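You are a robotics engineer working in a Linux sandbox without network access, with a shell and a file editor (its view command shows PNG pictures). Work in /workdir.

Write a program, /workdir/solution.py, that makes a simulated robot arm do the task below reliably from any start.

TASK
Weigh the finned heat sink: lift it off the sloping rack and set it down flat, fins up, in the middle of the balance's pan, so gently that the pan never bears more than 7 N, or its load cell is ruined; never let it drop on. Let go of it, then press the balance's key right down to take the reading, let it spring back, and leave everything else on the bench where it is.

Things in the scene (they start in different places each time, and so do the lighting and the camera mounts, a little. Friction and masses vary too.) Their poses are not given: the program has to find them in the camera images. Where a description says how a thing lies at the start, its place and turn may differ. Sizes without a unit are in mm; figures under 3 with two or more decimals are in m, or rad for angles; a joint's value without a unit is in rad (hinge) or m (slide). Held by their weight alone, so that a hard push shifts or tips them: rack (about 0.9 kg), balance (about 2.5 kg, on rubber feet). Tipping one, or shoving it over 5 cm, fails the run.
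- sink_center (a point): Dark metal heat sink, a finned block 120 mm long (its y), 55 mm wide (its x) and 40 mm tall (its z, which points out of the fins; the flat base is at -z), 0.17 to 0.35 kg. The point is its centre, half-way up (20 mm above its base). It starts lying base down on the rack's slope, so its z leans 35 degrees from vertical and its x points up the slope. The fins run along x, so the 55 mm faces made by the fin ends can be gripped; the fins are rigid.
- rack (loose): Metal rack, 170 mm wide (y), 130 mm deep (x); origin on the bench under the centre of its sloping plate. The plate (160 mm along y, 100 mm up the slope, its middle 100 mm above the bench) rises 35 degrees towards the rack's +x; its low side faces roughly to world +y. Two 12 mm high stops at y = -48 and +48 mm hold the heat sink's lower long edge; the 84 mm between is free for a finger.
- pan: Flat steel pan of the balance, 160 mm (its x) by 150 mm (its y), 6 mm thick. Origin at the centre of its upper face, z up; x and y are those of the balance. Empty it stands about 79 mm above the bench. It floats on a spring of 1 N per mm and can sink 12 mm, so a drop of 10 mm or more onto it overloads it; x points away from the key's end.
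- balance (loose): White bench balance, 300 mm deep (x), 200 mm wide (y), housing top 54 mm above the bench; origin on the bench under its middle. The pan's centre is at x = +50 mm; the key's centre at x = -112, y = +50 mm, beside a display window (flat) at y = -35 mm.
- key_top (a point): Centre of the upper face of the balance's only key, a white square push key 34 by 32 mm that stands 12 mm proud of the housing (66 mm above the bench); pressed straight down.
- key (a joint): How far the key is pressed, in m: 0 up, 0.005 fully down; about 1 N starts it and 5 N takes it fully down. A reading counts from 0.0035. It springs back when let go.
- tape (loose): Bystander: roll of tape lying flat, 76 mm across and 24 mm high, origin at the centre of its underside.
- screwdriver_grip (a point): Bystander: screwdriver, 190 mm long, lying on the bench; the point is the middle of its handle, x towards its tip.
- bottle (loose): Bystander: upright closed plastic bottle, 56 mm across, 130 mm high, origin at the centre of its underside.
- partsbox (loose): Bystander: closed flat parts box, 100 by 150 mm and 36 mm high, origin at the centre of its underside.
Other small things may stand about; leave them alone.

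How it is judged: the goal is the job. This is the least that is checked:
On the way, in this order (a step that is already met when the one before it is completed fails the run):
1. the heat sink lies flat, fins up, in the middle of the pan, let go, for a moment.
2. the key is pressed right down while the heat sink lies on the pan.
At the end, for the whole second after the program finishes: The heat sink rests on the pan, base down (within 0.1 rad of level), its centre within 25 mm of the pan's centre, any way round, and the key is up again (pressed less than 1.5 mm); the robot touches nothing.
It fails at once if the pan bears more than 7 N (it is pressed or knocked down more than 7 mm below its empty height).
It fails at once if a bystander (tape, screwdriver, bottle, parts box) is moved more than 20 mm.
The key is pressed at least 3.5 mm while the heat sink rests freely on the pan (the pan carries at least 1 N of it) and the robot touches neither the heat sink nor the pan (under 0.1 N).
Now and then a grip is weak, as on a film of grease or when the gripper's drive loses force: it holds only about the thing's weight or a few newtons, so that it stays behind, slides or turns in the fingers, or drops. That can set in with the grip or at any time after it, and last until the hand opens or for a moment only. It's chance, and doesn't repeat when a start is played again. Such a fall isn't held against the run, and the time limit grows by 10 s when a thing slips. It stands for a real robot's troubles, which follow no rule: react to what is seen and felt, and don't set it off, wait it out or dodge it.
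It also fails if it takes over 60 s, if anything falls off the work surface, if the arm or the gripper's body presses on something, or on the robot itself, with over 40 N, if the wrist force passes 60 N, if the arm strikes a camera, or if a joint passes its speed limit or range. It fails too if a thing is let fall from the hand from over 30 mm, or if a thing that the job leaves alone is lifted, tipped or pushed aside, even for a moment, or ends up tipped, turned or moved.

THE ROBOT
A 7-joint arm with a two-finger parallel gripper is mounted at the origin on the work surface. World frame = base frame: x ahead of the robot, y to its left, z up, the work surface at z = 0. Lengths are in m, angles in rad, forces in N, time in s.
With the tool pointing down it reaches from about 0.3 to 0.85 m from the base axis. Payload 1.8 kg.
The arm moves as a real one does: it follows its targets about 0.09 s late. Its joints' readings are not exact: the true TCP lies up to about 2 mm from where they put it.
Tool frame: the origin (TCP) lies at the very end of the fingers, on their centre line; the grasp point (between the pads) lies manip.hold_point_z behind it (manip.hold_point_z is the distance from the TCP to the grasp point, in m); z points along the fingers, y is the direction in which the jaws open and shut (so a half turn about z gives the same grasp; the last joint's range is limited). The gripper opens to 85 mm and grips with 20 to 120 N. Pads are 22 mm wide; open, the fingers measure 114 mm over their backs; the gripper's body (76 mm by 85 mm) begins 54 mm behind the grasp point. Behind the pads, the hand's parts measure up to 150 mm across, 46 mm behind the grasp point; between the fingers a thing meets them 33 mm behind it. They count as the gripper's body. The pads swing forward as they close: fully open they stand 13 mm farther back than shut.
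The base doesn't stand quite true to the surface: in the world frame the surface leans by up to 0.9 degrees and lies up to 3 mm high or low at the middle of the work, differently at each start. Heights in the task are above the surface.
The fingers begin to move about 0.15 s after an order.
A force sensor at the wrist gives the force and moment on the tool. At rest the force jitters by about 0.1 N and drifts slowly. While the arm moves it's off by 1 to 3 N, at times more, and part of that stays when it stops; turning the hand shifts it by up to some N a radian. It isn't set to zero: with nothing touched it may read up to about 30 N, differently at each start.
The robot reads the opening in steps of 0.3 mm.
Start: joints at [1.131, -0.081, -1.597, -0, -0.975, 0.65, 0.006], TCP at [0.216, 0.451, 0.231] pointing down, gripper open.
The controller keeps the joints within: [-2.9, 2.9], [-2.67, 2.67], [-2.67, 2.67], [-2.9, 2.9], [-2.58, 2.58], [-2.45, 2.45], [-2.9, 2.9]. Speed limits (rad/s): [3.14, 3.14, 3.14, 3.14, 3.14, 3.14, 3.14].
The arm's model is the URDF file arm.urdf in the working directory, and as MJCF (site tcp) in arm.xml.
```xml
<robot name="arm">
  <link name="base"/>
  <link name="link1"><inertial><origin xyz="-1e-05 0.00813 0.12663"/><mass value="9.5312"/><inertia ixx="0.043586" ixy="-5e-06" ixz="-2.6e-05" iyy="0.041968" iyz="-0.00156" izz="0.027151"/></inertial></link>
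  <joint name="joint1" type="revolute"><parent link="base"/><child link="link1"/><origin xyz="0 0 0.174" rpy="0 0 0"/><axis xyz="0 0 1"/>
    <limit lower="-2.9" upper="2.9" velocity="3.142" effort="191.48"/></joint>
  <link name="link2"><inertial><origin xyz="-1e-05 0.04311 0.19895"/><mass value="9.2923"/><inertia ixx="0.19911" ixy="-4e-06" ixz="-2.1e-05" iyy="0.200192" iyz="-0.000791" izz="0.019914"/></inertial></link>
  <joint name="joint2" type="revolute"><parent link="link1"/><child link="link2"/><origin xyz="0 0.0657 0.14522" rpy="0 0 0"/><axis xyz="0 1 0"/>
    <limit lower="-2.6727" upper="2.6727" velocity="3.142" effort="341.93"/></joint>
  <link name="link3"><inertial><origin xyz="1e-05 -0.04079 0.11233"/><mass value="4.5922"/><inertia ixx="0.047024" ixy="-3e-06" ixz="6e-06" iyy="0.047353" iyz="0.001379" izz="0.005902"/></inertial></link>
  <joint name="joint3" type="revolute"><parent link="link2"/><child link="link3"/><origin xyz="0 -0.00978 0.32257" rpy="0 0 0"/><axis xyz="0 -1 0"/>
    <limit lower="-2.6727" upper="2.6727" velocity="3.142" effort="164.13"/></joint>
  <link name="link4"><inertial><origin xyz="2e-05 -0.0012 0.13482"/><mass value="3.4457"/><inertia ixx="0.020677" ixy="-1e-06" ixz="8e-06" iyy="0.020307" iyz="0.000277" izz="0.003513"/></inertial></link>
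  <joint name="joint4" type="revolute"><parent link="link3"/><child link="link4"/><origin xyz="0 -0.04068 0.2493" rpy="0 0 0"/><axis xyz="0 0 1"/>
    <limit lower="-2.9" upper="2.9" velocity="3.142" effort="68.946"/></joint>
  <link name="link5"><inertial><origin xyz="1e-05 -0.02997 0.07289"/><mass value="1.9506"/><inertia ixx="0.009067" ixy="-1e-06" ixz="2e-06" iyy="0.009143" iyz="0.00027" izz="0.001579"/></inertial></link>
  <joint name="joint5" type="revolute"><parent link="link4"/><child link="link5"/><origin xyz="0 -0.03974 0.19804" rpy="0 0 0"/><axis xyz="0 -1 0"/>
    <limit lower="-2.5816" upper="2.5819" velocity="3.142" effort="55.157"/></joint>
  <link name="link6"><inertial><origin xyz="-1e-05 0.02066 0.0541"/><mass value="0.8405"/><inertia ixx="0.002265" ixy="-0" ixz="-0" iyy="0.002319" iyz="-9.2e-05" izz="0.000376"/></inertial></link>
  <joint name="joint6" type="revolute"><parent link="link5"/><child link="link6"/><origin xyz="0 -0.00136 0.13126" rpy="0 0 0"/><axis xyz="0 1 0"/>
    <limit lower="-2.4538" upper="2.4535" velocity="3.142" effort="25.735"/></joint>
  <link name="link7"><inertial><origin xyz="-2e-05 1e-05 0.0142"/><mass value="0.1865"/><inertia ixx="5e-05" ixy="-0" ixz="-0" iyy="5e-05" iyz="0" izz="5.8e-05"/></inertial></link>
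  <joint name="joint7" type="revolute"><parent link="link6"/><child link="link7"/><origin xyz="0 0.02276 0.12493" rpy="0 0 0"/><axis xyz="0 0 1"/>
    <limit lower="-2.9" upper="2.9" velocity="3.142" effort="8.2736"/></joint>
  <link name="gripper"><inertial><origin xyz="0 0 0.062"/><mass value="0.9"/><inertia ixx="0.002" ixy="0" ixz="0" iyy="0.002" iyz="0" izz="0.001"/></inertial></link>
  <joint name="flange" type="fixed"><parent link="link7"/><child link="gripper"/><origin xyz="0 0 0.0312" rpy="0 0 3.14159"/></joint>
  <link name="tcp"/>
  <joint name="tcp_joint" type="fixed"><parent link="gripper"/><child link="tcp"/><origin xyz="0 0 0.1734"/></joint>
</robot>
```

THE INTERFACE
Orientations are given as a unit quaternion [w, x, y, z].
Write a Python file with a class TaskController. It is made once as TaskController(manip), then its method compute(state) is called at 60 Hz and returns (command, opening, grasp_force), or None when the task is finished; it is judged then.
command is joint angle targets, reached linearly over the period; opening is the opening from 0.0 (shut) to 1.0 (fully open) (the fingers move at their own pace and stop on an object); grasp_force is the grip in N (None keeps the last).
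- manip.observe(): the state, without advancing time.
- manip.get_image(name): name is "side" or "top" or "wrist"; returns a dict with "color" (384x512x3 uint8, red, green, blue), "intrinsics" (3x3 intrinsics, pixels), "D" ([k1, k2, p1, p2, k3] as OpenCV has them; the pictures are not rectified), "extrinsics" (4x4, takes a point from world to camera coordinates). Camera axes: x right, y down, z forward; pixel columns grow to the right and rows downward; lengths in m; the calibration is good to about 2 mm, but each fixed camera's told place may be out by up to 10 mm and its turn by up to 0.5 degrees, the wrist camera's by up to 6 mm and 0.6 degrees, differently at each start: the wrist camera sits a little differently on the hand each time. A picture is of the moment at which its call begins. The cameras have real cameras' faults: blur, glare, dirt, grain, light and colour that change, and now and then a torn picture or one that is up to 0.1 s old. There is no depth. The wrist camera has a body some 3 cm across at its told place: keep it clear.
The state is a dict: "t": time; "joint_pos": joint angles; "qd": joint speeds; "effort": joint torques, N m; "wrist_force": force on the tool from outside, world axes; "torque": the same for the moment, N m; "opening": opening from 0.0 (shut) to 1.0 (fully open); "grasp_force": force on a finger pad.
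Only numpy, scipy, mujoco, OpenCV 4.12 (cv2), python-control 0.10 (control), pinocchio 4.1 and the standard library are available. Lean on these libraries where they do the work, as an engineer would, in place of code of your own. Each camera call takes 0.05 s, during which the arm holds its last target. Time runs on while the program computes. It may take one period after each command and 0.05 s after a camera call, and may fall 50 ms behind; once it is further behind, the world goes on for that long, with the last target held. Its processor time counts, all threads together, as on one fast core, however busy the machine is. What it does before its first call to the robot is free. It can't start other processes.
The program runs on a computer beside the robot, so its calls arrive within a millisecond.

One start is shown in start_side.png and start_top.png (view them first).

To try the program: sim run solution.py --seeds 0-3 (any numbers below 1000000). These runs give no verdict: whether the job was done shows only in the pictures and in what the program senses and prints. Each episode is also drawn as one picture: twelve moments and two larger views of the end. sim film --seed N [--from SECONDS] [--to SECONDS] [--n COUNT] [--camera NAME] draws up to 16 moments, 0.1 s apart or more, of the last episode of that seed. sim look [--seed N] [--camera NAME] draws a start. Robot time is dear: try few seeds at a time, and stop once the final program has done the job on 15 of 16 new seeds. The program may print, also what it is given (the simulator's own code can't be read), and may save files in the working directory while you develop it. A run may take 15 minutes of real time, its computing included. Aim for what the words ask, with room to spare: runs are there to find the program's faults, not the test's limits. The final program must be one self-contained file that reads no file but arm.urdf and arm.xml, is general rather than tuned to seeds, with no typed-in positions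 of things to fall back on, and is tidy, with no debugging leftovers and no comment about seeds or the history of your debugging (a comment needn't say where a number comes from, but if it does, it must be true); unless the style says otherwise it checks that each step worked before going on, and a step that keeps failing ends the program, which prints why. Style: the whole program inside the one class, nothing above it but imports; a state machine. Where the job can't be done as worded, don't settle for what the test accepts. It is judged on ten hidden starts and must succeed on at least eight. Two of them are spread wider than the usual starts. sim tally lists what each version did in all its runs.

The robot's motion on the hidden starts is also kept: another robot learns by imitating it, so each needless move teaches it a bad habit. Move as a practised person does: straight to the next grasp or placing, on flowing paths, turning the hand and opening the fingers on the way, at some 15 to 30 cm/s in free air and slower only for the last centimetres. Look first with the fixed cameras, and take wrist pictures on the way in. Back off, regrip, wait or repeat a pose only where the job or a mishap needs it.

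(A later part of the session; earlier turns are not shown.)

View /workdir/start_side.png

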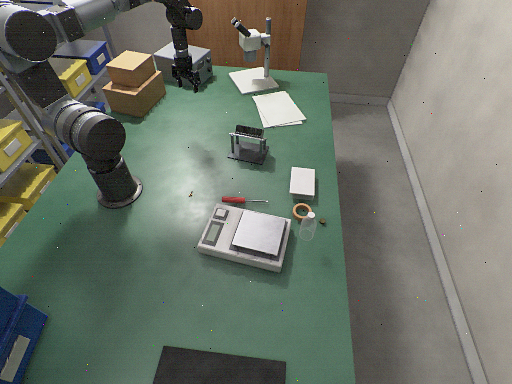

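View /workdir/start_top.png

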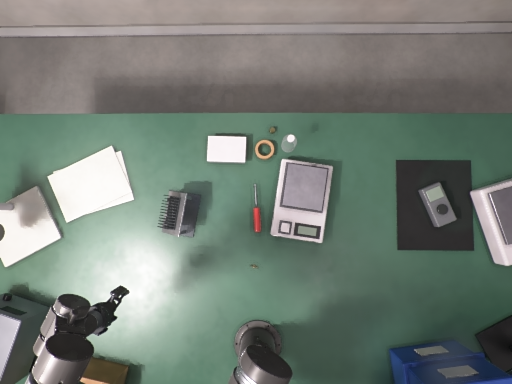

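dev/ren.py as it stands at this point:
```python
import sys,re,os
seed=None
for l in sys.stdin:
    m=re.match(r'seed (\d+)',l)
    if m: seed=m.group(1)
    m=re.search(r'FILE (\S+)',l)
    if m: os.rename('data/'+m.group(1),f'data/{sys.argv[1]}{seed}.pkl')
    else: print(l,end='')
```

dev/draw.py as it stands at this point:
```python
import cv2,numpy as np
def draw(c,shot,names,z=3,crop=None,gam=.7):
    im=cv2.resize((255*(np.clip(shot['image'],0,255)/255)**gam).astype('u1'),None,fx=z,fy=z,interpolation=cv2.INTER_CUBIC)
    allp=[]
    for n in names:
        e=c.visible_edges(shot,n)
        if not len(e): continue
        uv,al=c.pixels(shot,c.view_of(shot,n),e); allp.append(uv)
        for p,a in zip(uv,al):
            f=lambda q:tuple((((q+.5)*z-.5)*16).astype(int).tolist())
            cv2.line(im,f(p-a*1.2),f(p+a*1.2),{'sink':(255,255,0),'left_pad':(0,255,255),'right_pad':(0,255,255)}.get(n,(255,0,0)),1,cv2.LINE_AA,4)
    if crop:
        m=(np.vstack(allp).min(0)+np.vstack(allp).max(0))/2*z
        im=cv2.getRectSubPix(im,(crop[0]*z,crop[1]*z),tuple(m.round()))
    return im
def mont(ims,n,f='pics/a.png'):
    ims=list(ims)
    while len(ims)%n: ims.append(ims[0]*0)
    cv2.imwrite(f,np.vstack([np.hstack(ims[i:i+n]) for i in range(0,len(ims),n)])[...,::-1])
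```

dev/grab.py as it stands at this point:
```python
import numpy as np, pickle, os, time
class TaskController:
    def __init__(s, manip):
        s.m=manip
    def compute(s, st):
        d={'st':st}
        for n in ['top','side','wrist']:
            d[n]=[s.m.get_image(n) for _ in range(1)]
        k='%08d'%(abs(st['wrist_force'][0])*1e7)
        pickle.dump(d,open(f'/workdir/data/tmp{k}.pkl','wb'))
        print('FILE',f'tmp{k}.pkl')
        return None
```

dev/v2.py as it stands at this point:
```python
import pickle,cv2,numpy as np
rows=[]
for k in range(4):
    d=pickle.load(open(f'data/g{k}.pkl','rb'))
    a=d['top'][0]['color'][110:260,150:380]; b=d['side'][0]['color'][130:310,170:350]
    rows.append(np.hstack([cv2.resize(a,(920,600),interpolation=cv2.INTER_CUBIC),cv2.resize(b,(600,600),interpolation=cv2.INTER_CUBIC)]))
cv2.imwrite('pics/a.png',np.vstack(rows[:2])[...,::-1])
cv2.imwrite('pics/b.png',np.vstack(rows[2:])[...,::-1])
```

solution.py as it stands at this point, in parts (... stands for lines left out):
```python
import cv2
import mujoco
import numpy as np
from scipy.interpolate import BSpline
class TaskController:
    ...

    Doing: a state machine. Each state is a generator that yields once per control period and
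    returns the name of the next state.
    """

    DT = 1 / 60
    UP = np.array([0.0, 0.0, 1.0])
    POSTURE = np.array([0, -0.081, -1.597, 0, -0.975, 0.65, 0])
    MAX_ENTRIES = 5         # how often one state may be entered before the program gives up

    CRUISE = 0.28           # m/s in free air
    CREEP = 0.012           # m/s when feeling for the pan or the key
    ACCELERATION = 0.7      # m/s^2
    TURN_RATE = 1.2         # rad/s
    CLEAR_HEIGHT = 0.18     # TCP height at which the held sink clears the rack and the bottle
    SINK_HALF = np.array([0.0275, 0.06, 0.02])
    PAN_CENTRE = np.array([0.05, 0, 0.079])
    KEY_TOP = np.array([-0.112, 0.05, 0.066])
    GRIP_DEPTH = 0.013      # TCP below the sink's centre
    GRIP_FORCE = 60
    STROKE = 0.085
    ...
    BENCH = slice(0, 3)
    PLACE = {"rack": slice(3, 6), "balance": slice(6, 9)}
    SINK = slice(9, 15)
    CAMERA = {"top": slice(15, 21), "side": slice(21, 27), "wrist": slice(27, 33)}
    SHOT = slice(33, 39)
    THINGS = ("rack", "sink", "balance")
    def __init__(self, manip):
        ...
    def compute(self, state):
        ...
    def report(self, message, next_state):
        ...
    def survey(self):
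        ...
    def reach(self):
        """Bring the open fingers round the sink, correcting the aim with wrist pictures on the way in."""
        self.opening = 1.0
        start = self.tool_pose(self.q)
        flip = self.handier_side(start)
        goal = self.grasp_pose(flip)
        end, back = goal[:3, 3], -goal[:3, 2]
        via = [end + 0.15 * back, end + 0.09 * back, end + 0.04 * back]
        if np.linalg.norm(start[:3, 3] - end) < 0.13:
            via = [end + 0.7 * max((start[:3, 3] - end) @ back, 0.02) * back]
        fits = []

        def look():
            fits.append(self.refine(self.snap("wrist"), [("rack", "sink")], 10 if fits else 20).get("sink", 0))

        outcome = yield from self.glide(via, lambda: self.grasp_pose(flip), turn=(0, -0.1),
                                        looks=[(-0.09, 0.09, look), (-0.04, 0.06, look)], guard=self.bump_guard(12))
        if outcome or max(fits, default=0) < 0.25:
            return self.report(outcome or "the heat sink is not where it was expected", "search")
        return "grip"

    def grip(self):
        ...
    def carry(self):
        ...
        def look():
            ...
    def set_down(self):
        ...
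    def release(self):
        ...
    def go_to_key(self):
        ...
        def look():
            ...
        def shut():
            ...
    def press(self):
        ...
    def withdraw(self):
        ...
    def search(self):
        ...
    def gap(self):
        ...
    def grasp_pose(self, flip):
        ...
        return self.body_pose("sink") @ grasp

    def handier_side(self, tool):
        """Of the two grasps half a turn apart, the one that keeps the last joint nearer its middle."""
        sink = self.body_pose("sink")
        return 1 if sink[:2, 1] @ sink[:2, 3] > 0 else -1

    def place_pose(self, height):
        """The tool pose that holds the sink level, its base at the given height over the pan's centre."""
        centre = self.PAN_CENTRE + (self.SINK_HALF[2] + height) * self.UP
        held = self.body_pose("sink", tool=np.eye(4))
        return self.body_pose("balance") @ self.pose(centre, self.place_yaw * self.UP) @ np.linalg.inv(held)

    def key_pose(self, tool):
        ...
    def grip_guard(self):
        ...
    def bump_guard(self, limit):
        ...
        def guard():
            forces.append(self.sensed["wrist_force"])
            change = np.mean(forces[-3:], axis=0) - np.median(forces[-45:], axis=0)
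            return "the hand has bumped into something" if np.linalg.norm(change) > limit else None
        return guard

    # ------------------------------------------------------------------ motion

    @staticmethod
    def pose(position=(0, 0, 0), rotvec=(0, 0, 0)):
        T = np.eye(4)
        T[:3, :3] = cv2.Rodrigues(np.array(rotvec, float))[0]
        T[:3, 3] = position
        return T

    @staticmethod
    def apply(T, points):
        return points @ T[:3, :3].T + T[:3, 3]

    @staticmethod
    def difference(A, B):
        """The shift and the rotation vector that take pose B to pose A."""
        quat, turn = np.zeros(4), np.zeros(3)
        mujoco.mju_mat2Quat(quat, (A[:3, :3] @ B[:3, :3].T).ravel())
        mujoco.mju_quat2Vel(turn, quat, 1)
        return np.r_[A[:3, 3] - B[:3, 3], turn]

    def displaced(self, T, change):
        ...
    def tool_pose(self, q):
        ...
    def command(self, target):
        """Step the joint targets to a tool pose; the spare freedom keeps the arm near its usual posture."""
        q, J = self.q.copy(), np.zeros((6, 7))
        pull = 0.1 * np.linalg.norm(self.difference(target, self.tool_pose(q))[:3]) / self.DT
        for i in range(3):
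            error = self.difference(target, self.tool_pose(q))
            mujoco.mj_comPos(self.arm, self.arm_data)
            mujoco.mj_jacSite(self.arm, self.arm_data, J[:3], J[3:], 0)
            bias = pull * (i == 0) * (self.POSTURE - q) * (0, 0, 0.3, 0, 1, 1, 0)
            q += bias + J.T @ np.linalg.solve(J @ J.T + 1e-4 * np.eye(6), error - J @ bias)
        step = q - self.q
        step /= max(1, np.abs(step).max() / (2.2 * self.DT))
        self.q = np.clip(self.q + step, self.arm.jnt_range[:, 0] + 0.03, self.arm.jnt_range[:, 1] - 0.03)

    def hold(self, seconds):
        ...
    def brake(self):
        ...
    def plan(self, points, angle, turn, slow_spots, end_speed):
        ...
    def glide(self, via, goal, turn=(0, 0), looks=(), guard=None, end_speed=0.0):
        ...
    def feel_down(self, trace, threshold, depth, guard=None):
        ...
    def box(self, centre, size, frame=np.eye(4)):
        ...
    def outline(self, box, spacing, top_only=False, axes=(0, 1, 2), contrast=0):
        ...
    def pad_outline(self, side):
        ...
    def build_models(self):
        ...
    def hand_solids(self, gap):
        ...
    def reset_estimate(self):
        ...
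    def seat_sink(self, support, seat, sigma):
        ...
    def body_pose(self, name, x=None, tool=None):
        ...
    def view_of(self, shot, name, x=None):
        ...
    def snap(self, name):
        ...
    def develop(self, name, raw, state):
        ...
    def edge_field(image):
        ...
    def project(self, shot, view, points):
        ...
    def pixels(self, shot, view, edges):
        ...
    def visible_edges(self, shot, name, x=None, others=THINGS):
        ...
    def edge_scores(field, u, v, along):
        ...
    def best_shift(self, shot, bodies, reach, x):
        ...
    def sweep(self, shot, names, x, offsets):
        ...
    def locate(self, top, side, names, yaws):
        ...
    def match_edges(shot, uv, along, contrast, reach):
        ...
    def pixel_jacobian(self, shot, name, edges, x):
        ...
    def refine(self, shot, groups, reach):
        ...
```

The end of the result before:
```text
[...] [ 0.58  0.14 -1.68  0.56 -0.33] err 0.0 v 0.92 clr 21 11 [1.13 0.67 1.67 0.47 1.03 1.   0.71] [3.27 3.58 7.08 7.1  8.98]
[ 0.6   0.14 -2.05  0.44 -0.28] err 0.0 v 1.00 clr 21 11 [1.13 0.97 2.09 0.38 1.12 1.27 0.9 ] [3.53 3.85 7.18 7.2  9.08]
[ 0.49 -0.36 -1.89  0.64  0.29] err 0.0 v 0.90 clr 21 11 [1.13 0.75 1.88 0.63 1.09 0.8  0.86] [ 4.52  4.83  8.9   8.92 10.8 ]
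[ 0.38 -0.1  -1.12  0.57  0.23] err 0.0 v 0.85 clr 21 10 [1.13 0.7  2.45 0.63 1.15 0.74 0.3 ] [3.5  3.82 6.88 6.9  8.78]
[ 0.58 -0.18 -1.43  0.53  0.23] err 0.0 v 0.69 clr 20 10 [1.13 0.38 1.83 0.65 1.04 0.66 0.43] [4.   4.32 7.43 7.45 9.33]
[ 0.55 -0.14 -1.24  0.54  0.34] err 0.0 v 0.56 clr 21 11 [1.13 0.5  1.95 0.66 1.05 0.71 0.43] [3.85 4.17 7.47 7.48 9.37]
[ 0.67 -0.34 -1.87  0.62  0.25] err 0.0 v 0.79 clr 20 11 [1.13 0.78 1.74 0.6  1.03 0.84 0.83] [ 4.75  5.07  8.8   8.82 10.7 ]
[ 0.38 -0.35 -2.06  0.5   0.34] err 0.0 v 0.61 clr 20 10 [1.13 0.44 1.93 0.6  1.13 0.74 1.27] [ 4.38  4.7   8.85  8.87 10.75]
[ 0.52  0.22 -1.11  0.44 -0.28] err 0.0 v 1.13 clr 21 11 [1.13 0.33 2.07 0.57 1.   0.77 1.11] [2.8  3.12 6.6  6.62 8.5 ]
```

```bash
cd /workdir; python - <<'E'
s=open('solution.py').read()
s=s.replace("""    POSTURE = np.array([0, -0.081, -1.597, 0, -0.975, 0.65, 0])
""","")
s=s.replace("""the spare freedom keeps the arm near its usual posture.""","""the spare freedom bends joint 5 in step with the elbow.""")
s=s.replace("pull = 0.1 * np.linalg.norm(self.difference(target, self.tool_pose(q))[:3]) / self.DT","pull = min(0.2, 50 * np.linalg.norm(self.difference(target, self.tool_pose(q))[:3]))")
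s=s.replace("""            bias = pull * (i == 0) * (self.POSTURE - q) * (0, 0, 0.3, 0, 1, 1, 0)
""","""            bias = pull * (i == 0) * (0.6 * q[2] - q[4]) * np.eye(7)[4]
""")
s=s.replace("via = [end + 0.15 * back, end + 0.09 * back, end + 0.04 * back]","via = [self.within_reach(end + distance * back, back) for distance in (0.15, 0.09, 0.04)]")
s=s.replace('''    def place_pose(self, height):''','''    @staticmethod
    def within_reach(point, back):
        """A TCP position drawn in as far as needed to keep the arm from stretching straight."""
        shoulder_to_wrist = point + 0.33 * back - (0, 0, 0.319)
        return point - shoulder_to_wrist * max(0, 1 - 0.875 / np.linalg.norm(shoulder_to_wrist))

    def place_pose(self, height):''')
open('solution.py','w').write(s)
E
OMP_NUM_THREADS=1 python dev/kin.py | awk '{print}' | grep -E "v (1\.[3-9]|2)|err [1-9]"
cat > dev/tail.py <<'E'


import pickle as _pk, time as _tm
_Base = TaskController
class TaskController(_Base):
    def __init__(s, manip):
        super().__init__(manip); s._f=None; s._name='survey'
        for k,v in list(s.states.items()): s.states[k]=s._wrap(k,v)
    def _wrap(s,k,v):
        def f():
            s._name=k; print('  [%.2f %s]'%(s.sensed['t'],k),end=''); return v()
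        return f
    def _w(s,*a):
        _pk.dump(a,s._f); s._f.flush()
    def develop(s,name,raw,state):
        s._w('pic',name,raw,state); return super().develop(name,raw,state)
    def refine(s,shot,groups,*a,**k):
        t=_tm.process_time(); pre=(s.x.copy(),s.P.copy(),s.support,s.seat); r=super().refine(shot,groups,*a,**k)
        s._w('fit',shot['name'],groups,pre,(s.x.copy(),s.P.copy(),s.support,s.seat),r,_tm.process_time()-t,s._name,s.sensed['t']); return r
    def compute(s,st):
        if s._f is None:
            k='tmp%08d.pkl'%(abs(st['wrist_force'][0])*1e7); print('FILE',k); s._f=open('/workdir/data/'+k,'wb')
        r=super().compute(st)
        #HOOK
        s._w('st',st,s.q.copy(),s.opening,s._name); return r
E
cat > dev/run.sh <<'E'
#!/bin/bash
cd /workdir; cat solution.py ${2:-dev/tail.py} > dev/logged.py; sim run dev/logged.py --seeds $1 | python dev/ren.py ${3:-r}
E
chmod +x dev/run.sh
cat > dev/show.py <<'E'
import sys,pickle; sys.path[:0]=['dev','.']
from solution import *; from draw import *
import matplotlib; matplotlib.use('Agg'); import matplotlib.pyplot as plt
np.set_printoptions(precision=1,suppress=True,linewidth=200)
def load(n):
    f=open(f'data/{n}.pkl','rb'); L=[]
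    while True:
        try: L.append(pickle.load(f))
        except Exception: return L
if __name__=='__main__':
  ims=[]; names=sys.argv[1:]
  fig,ax=plt.subplots(4,len(names),figsize=(max(14,6*len(names)),12),squeeze=False,sharex='col')
  for j,n in enumerate(names):
    L=load(n); c=TaskController(None); last={}
    for e in L:
        if e[0]=='pic': last[e[1]]=c.develop(*e[1:])
        if e[0]=='fit' and e[1]=='wrist' and e[7]!='survey':
            s=last[e[1]]; c.x,c.P,c.support,c.seat=e[3]; a=c.body_pose('sink',tool=s['tool']); b0=c.body_pose('balance')
            c.x,c.P,c.support,c.seat=e[4]
            print(n,e[7],'%.1f'%e[8],{k:round(float(v),2) for k,v in e[5].items()},'%.0fms'%(e[6]*1e3),'dsink',c.difference(c.body_pose('sink',tool=s['tool']),a)*1e3,'dbal',(c.body_pose('balance')-b0)[:3,3]*1e3,'off',c.x[c.SINK]*1e3)
            ims.append(cv2.resize(draw(c,s,sum(map(list,e[2]),[]),2),None,fx=.4,fy=.4,interpolation=cv2.INTER_AREA) if len(names)>1 else draw(c,s,sum(map(list,e[2]),[]),1))
    S=[e for e in L if e[0]=='st']; t=np.array([e[1]['t'] for e in S]); P=np.array([c.tool_pose(e[1]['joint_pos'])[:3,3] for e in S]); F=np.array([e[1]['wrist_force'] for e in S])
    ax[0,j].plot(t[1:],np.linalg.norm(np.diff(P,axis=0),axis=1)/np.diff(t)); ax[0,j].set_title(n); ax[1,j].plot(t,P[:,2]); ax[2,j].plot(t,F-F[0],lw=.7); ax[3,j].plot(t,[[e[1]['opening']*85,e[1]['grasp_force']] for e in S])
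    for i in range(1,len(S)):
        if S[i][4]!=S[i-1][4]:
            for a in ax[:,j]: a.axvline(t[i],c='k',lw=.5)
    for a in ax[:,j]: a.grid()
  plt.tight_layout(); plt.savefig('pics/b.png',dpi=80); mont(ims,5 if len(names)>1 else 3)
E
dev/run.sh 0-2; python dev/show.py r0 r1 r2
```

View /workdir/pics/a.png

View /workdir/pics/b.png

```text
[ 0.64  0.34 -1.87  0.48 -0.3 ] err 0.0 v 1.51 clr 21 11 [1.13 1.34 1.87 0.39 1.07 1.98 0.93] [3.22 3.53 7.57 7.58 9.47]
[ 0.49  0.37 -2.71  0.62 -0.21] err 0.0 v 1.61 clr 20 11 [1.13 1.04 1.67 0.17 0.97 1.88 2.35] [2.87 3.18 7.02 7.03 8.92]
[ 0.4   0.36 -2.68  0.51 -0.21] err 0.0 v 1.74 clr 20 11 [1.13 0.78 1.92 0.18 1.09 1.62 2.42] [2.82 3.13 6.93 6.95 8.83]
[ 0.67  0.33 -2.2   0.48 -0.31] err 26.4 v 2.20 clr 17 9 [1.13 1.52 1.84 0.28 1.05 2.31 1.15] [3.47 3.78 7.78 7.8  9.72]
[ 0.36 -0.33 -0.91  0.56  0.19] err 0.0 v 1.50 clr 20 11 [1.13 1.2  2.43 0.53 1.42 0.7  0.97] [ 4.28  4.6   8.27  8.28 10.17]
seed 0: ran (15.67 s, 0.45 s of it while the program computed)
  peaks (forces smoothed over 0.04 s; joint_speed as a share of its limit): {'wrist_N': 12.39, 'joint_speed': 0.21}
  printed:
      [0.02 reach]  [5.23 grip]  [5.68 carry]  [9.30 set_down]  [10.02 release]  [10.32 go_to_key]  [12.28 press]  [13.40 withdraw]14.4 s: the reading is taken -> done
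seed 1: ran (14.02 s, 0.42 s of it while the program computed)
  peaks (forces smoothed over 0.04 s; joint_speed as a share of its limit): {'wrist_N': 12.52, 'joint_speed': 0.31}
  printed:
      [0.02 reach]  [3.81 grip]  [4.26 carry]  [7.24 set_down]  [8.26 release]  [8.56 go_to_key]  [10.54 press]  [11.76 withdraw]12.7 s: the reading is taken -> done
seed 2: ran (14.83 s, 0.27 s of it while the program computed)
  peaks (forces smoothed over 0.04 s; joint_speed as a share of its limit): {'wrist_N': 12.21, 'joint_speed': 0.2}
  printed:
      [0.02 reach]  [4.72 grip]  [5.17 carry]  [8.27 set_down]  [9.10 release]  [9.40 go_to_key]  [11.37 press]  [12.57 withdraw]13.5 s: the reading is taken -> done
seed 0 drawn, picture: /workdir/pics/film_24_0.png
seed 1 drawn, picture: /workdir/pics/film_24_1.png
seed 2 drawn, picture: /workdir/pics/film_24_2.png
3 run
r0 reach 3.9 {'rack': 0.58, 'sink': 0.29} 20ms dsink [ 1.5 -0.7  1.1 -1.6 -0.   3.4] dbal [ 1.9 -1.3  0.3] off [-0.1  4.2  0.   0.1 -0.  -0.1]
r0 reach 4.4 {'rack': 0.6, 'sink': 0.5} 20ms dsink [-0.9  0.4  0.4 -0.4  0.2 -0.5] dbal [-0.7  0.2  0.3] off [-0.1  3.8 -0.   0.3 -0.  -0.5]
r0 carry 6.0 {'sink': 0.4} 12ms dsink [  0.3  -0.5  -0.4  -7.3 -10.2   9. ] dbal [-0.  0.  0.] off [-0.   0.6 -0.5 15.5 -0.1  0.1]
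r0 carry 8.6 {'sink': 0.5, 'balance': 0.59} 16ms dsink [ 0.  -0.1  0.1 -0.8 -1.3  0.2] dbal [-0.7 -0.7  0.4] off [ 0.   0.7 -0.3 17.   0.   0.3]
r0 go_to_key 10.6 {'sink': 0.54, 'balance': 0.59} 20ms dsink [-0.4  0.2 -0.5  2.   0.2  3.9] dbal [-0.4 -0.6 -0. ] off [-0.7 -0.4 -0.4 -1.4  1.3  4.3]
r1 reach 2.5 {'rack': 0.64, 'sink': 0.37} 23ms dsink [ 4.1 -2.6  0.2 -1.6  0.3 -0.8] dbal [ 4.2 -2.6  0.7] off [-0.1  3.8  0.  -0.  -0.1 -0. ]
r1 reach 3.0 {'rack': 0.55, 'sink': 0.58} 19ms dsink [-0.1  0.1  0.4  0.2  1.9 -0.7] dbal [-0.1  0.2  0.1] off [-0.1  3.5  0.  -0.  -0.1 -0.1]
r1 carry 4.6 {'sink': 0.56, 'balance': 0.62} 16ms dsink [ 0.2 -0.3 -0.5  0.1 -2.3  1.6] dbal [-0.7  0.5  0.1] off [-0.   0.2 -0.6  2.8 -0.   0. ]
r1 carry 6.5 {'sink': 0.42, 'balance': 0.57} 16ms dsink [-0.   0.  -0.2  0.  -0.8  0.2] dbal [-0.1 -3.4 -0.5] off [-0.   0.2 -0.7  3.6 -0.   0.2]
r1 go_to_key 8.9 {'sink': 0.29, 'balance': 0.49} 20ms dsink [-0.6  0.2  1.7  0.3  0.9  1.7] dbal [-0.1 -0.5 -0.4] off [-0.8 -0.6  2.1 -0.2  0.   2.2]
r2 reach 3.3 {'rack': 0.66, 'sink': 0.39} 24ms dsink [-7.1  0.2 -0.3  0.4  0.8 -3.3] dbal [-6.7  0.1 -0.2] off [-0.  -0.4  0.  -0.   0.   0.2]
r2 reach 3.9 {'rack': 0.65, 'sink': 0.5} 20ms dsink [-0.1  0.1  0.3 -0.5  0.9 -1.4] dbal [-0.3  0.1  0.1] off [-0.  -0.1 -0.  -0.2 -0.   0.4]
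r2 carry 5.5 {'sink': 0.39} 11ms dsink [ 0.7 -1.1 -1.3 -0.9 -4.4  3. ] dbal [0.  0.1 0.1] off [ 0.   0.9 -1.5  5.4 -0.1 -0.1]
r2 carry 7.5 {'sink': 0.38, 'balance': 0.73} 19ms dsink [-0.   0.  -0.2  0.2  0.6  0.1] dbal [-0.7 -3.4  0.3] off [ 0.   0.9 -1.7  4.8 -0.  -0. ]
r2 go_to_key 9.7 {'sink': 0.25, 'balance': 0.7} 20ms dsink [-0.5  0.8 -0.8 -1.6  0.6 -2. ] dbal [-0.3 -0.3 -1. ] off [-0.9 -0.3  0.1 -0.5  0.4 -0.4]
```

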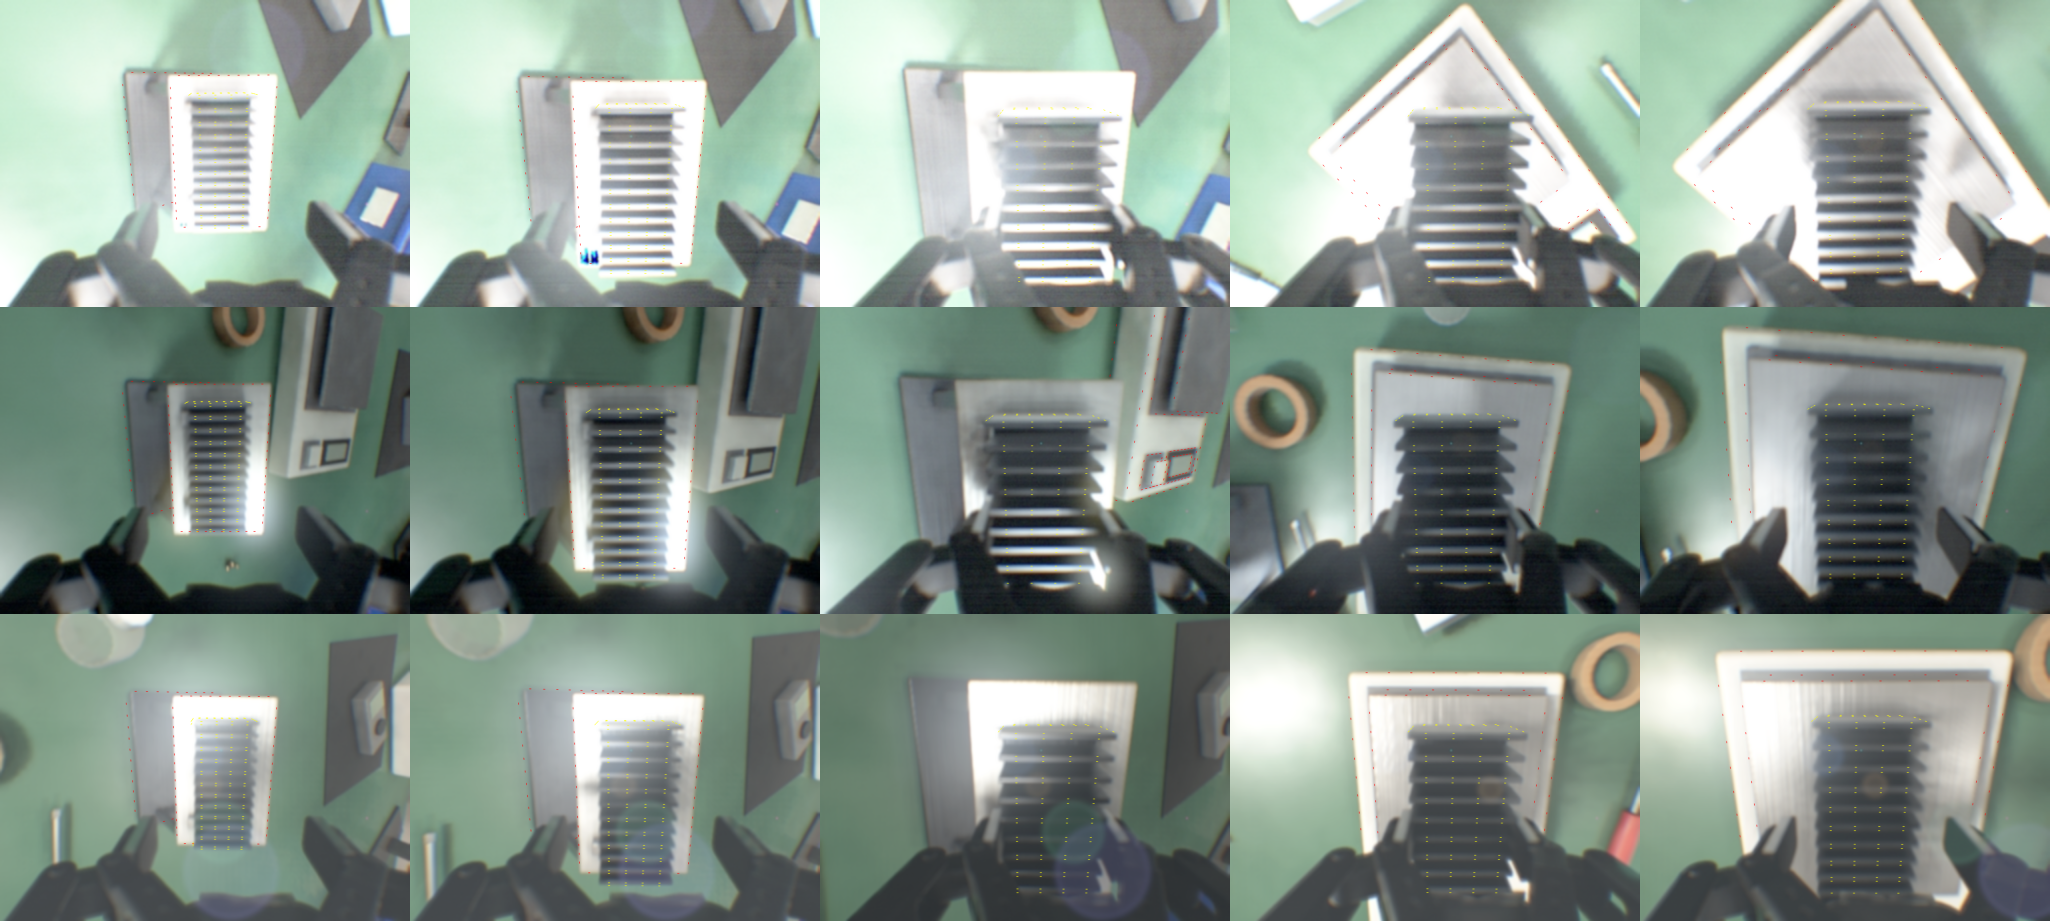

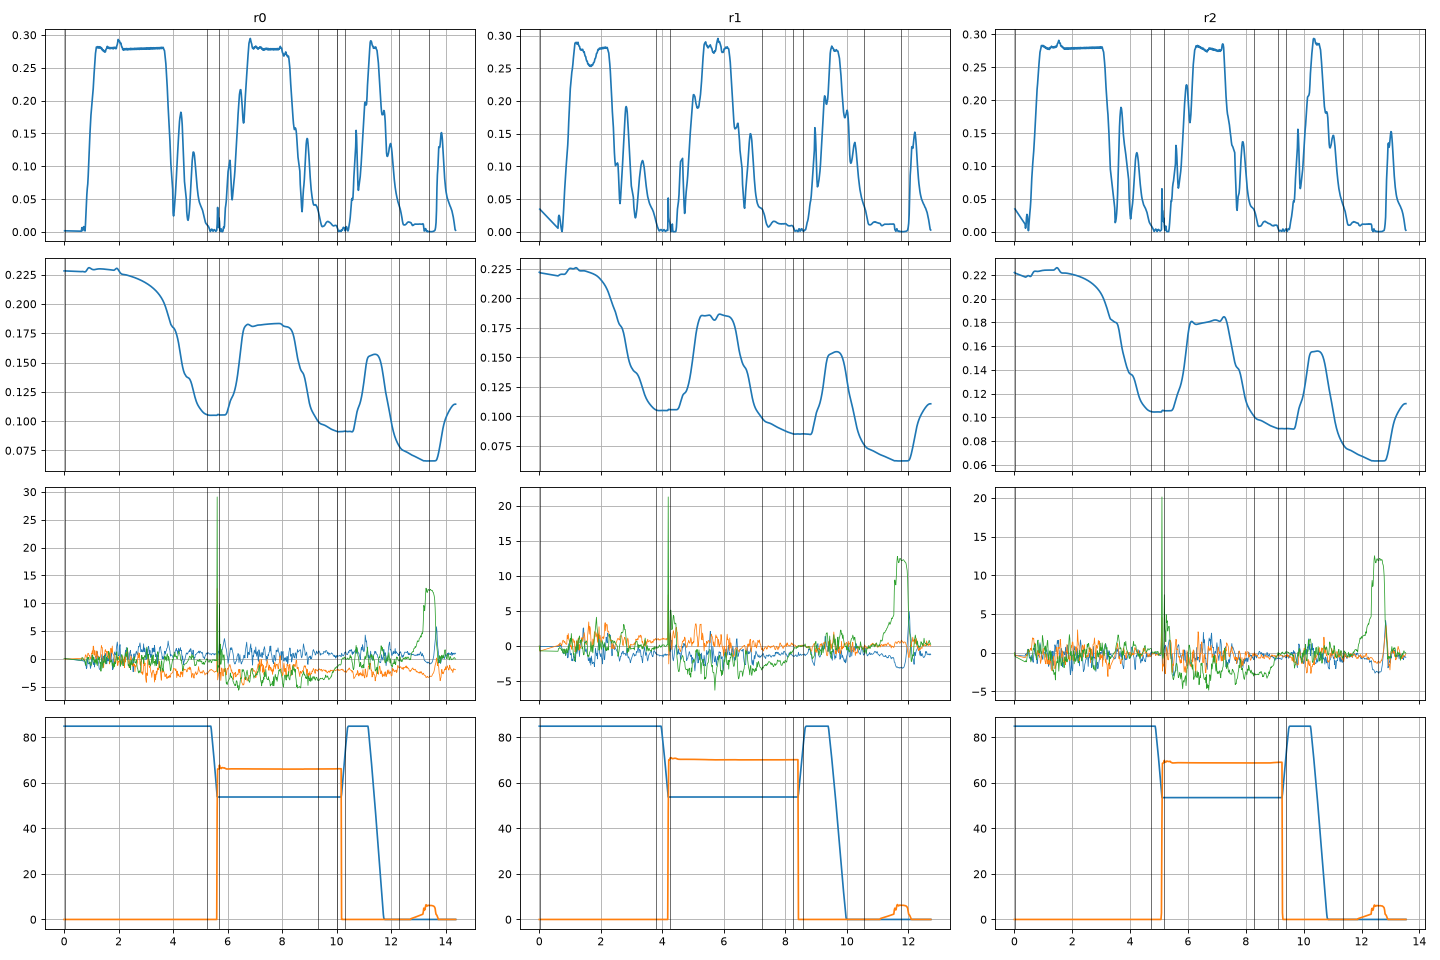

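```bash
cd /workdir; cat > dev/fz.py <<'E'
import sys; sys.path[:0]=['dev','.']
from show import *
names=sys.argv[1:]; fig,ax=plt.subplots(3,len(names),figsize=(max(14,4.5*len(names)),11),squeeze=False); ims=[]
for j,n in enumerate(names):
    L=load(n); c=TaskController(None); S=[e for e in L if e[0]=='st']
    t=np.array([e[1]['t'] for e in S]); z=np.array([c.tool_pose(e[1]['joint_pos'])[2,3] for e in S])*1e3; F=np.array([e[1]['wrist_force'] for e in S]); nm=np.array([e[4] for e in S])
    for a,k,pre,post in zip(ax[:,j],['grip','set_down','press'],[0,20,10],[30,40,20]):
        i=np.where(nm==k)[0]
        if not len(i): continue
        s=slice(i[0]-pre,i[-1]+post); a.plot(t[s],F[s,2]-np.median(F[i[:12],2]),'.-'); a.plot(t[s],z[s]-z[i[-1]]); a.axvline(t[i[0]],c='k');a.axvline(t[i[-1]],c='k'); a.grid(); a.set_title(n+k)
        if k!='grip': a.set_ylim(-3,15)
    for e in L:
        if e[0]=='pic': sh=e
        if e[0]=='fit' and e[7]=='carry':
            c.x,c.P,c.support,c.seat=e[4]; ims.append(draw(c,c.develop(*sh[1:]),['sink'],3)[330:1130,520:1150])
plt.tight_layout(); plt.savefig('pics/b.png',dpi=80); mont(ims[:6],3)
E
python dev/fz.py r0 r1 r2
```

View /workdir/pics/a.png

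View /workdir/pics/b.png

View /workdir/pics/film_24_0.png

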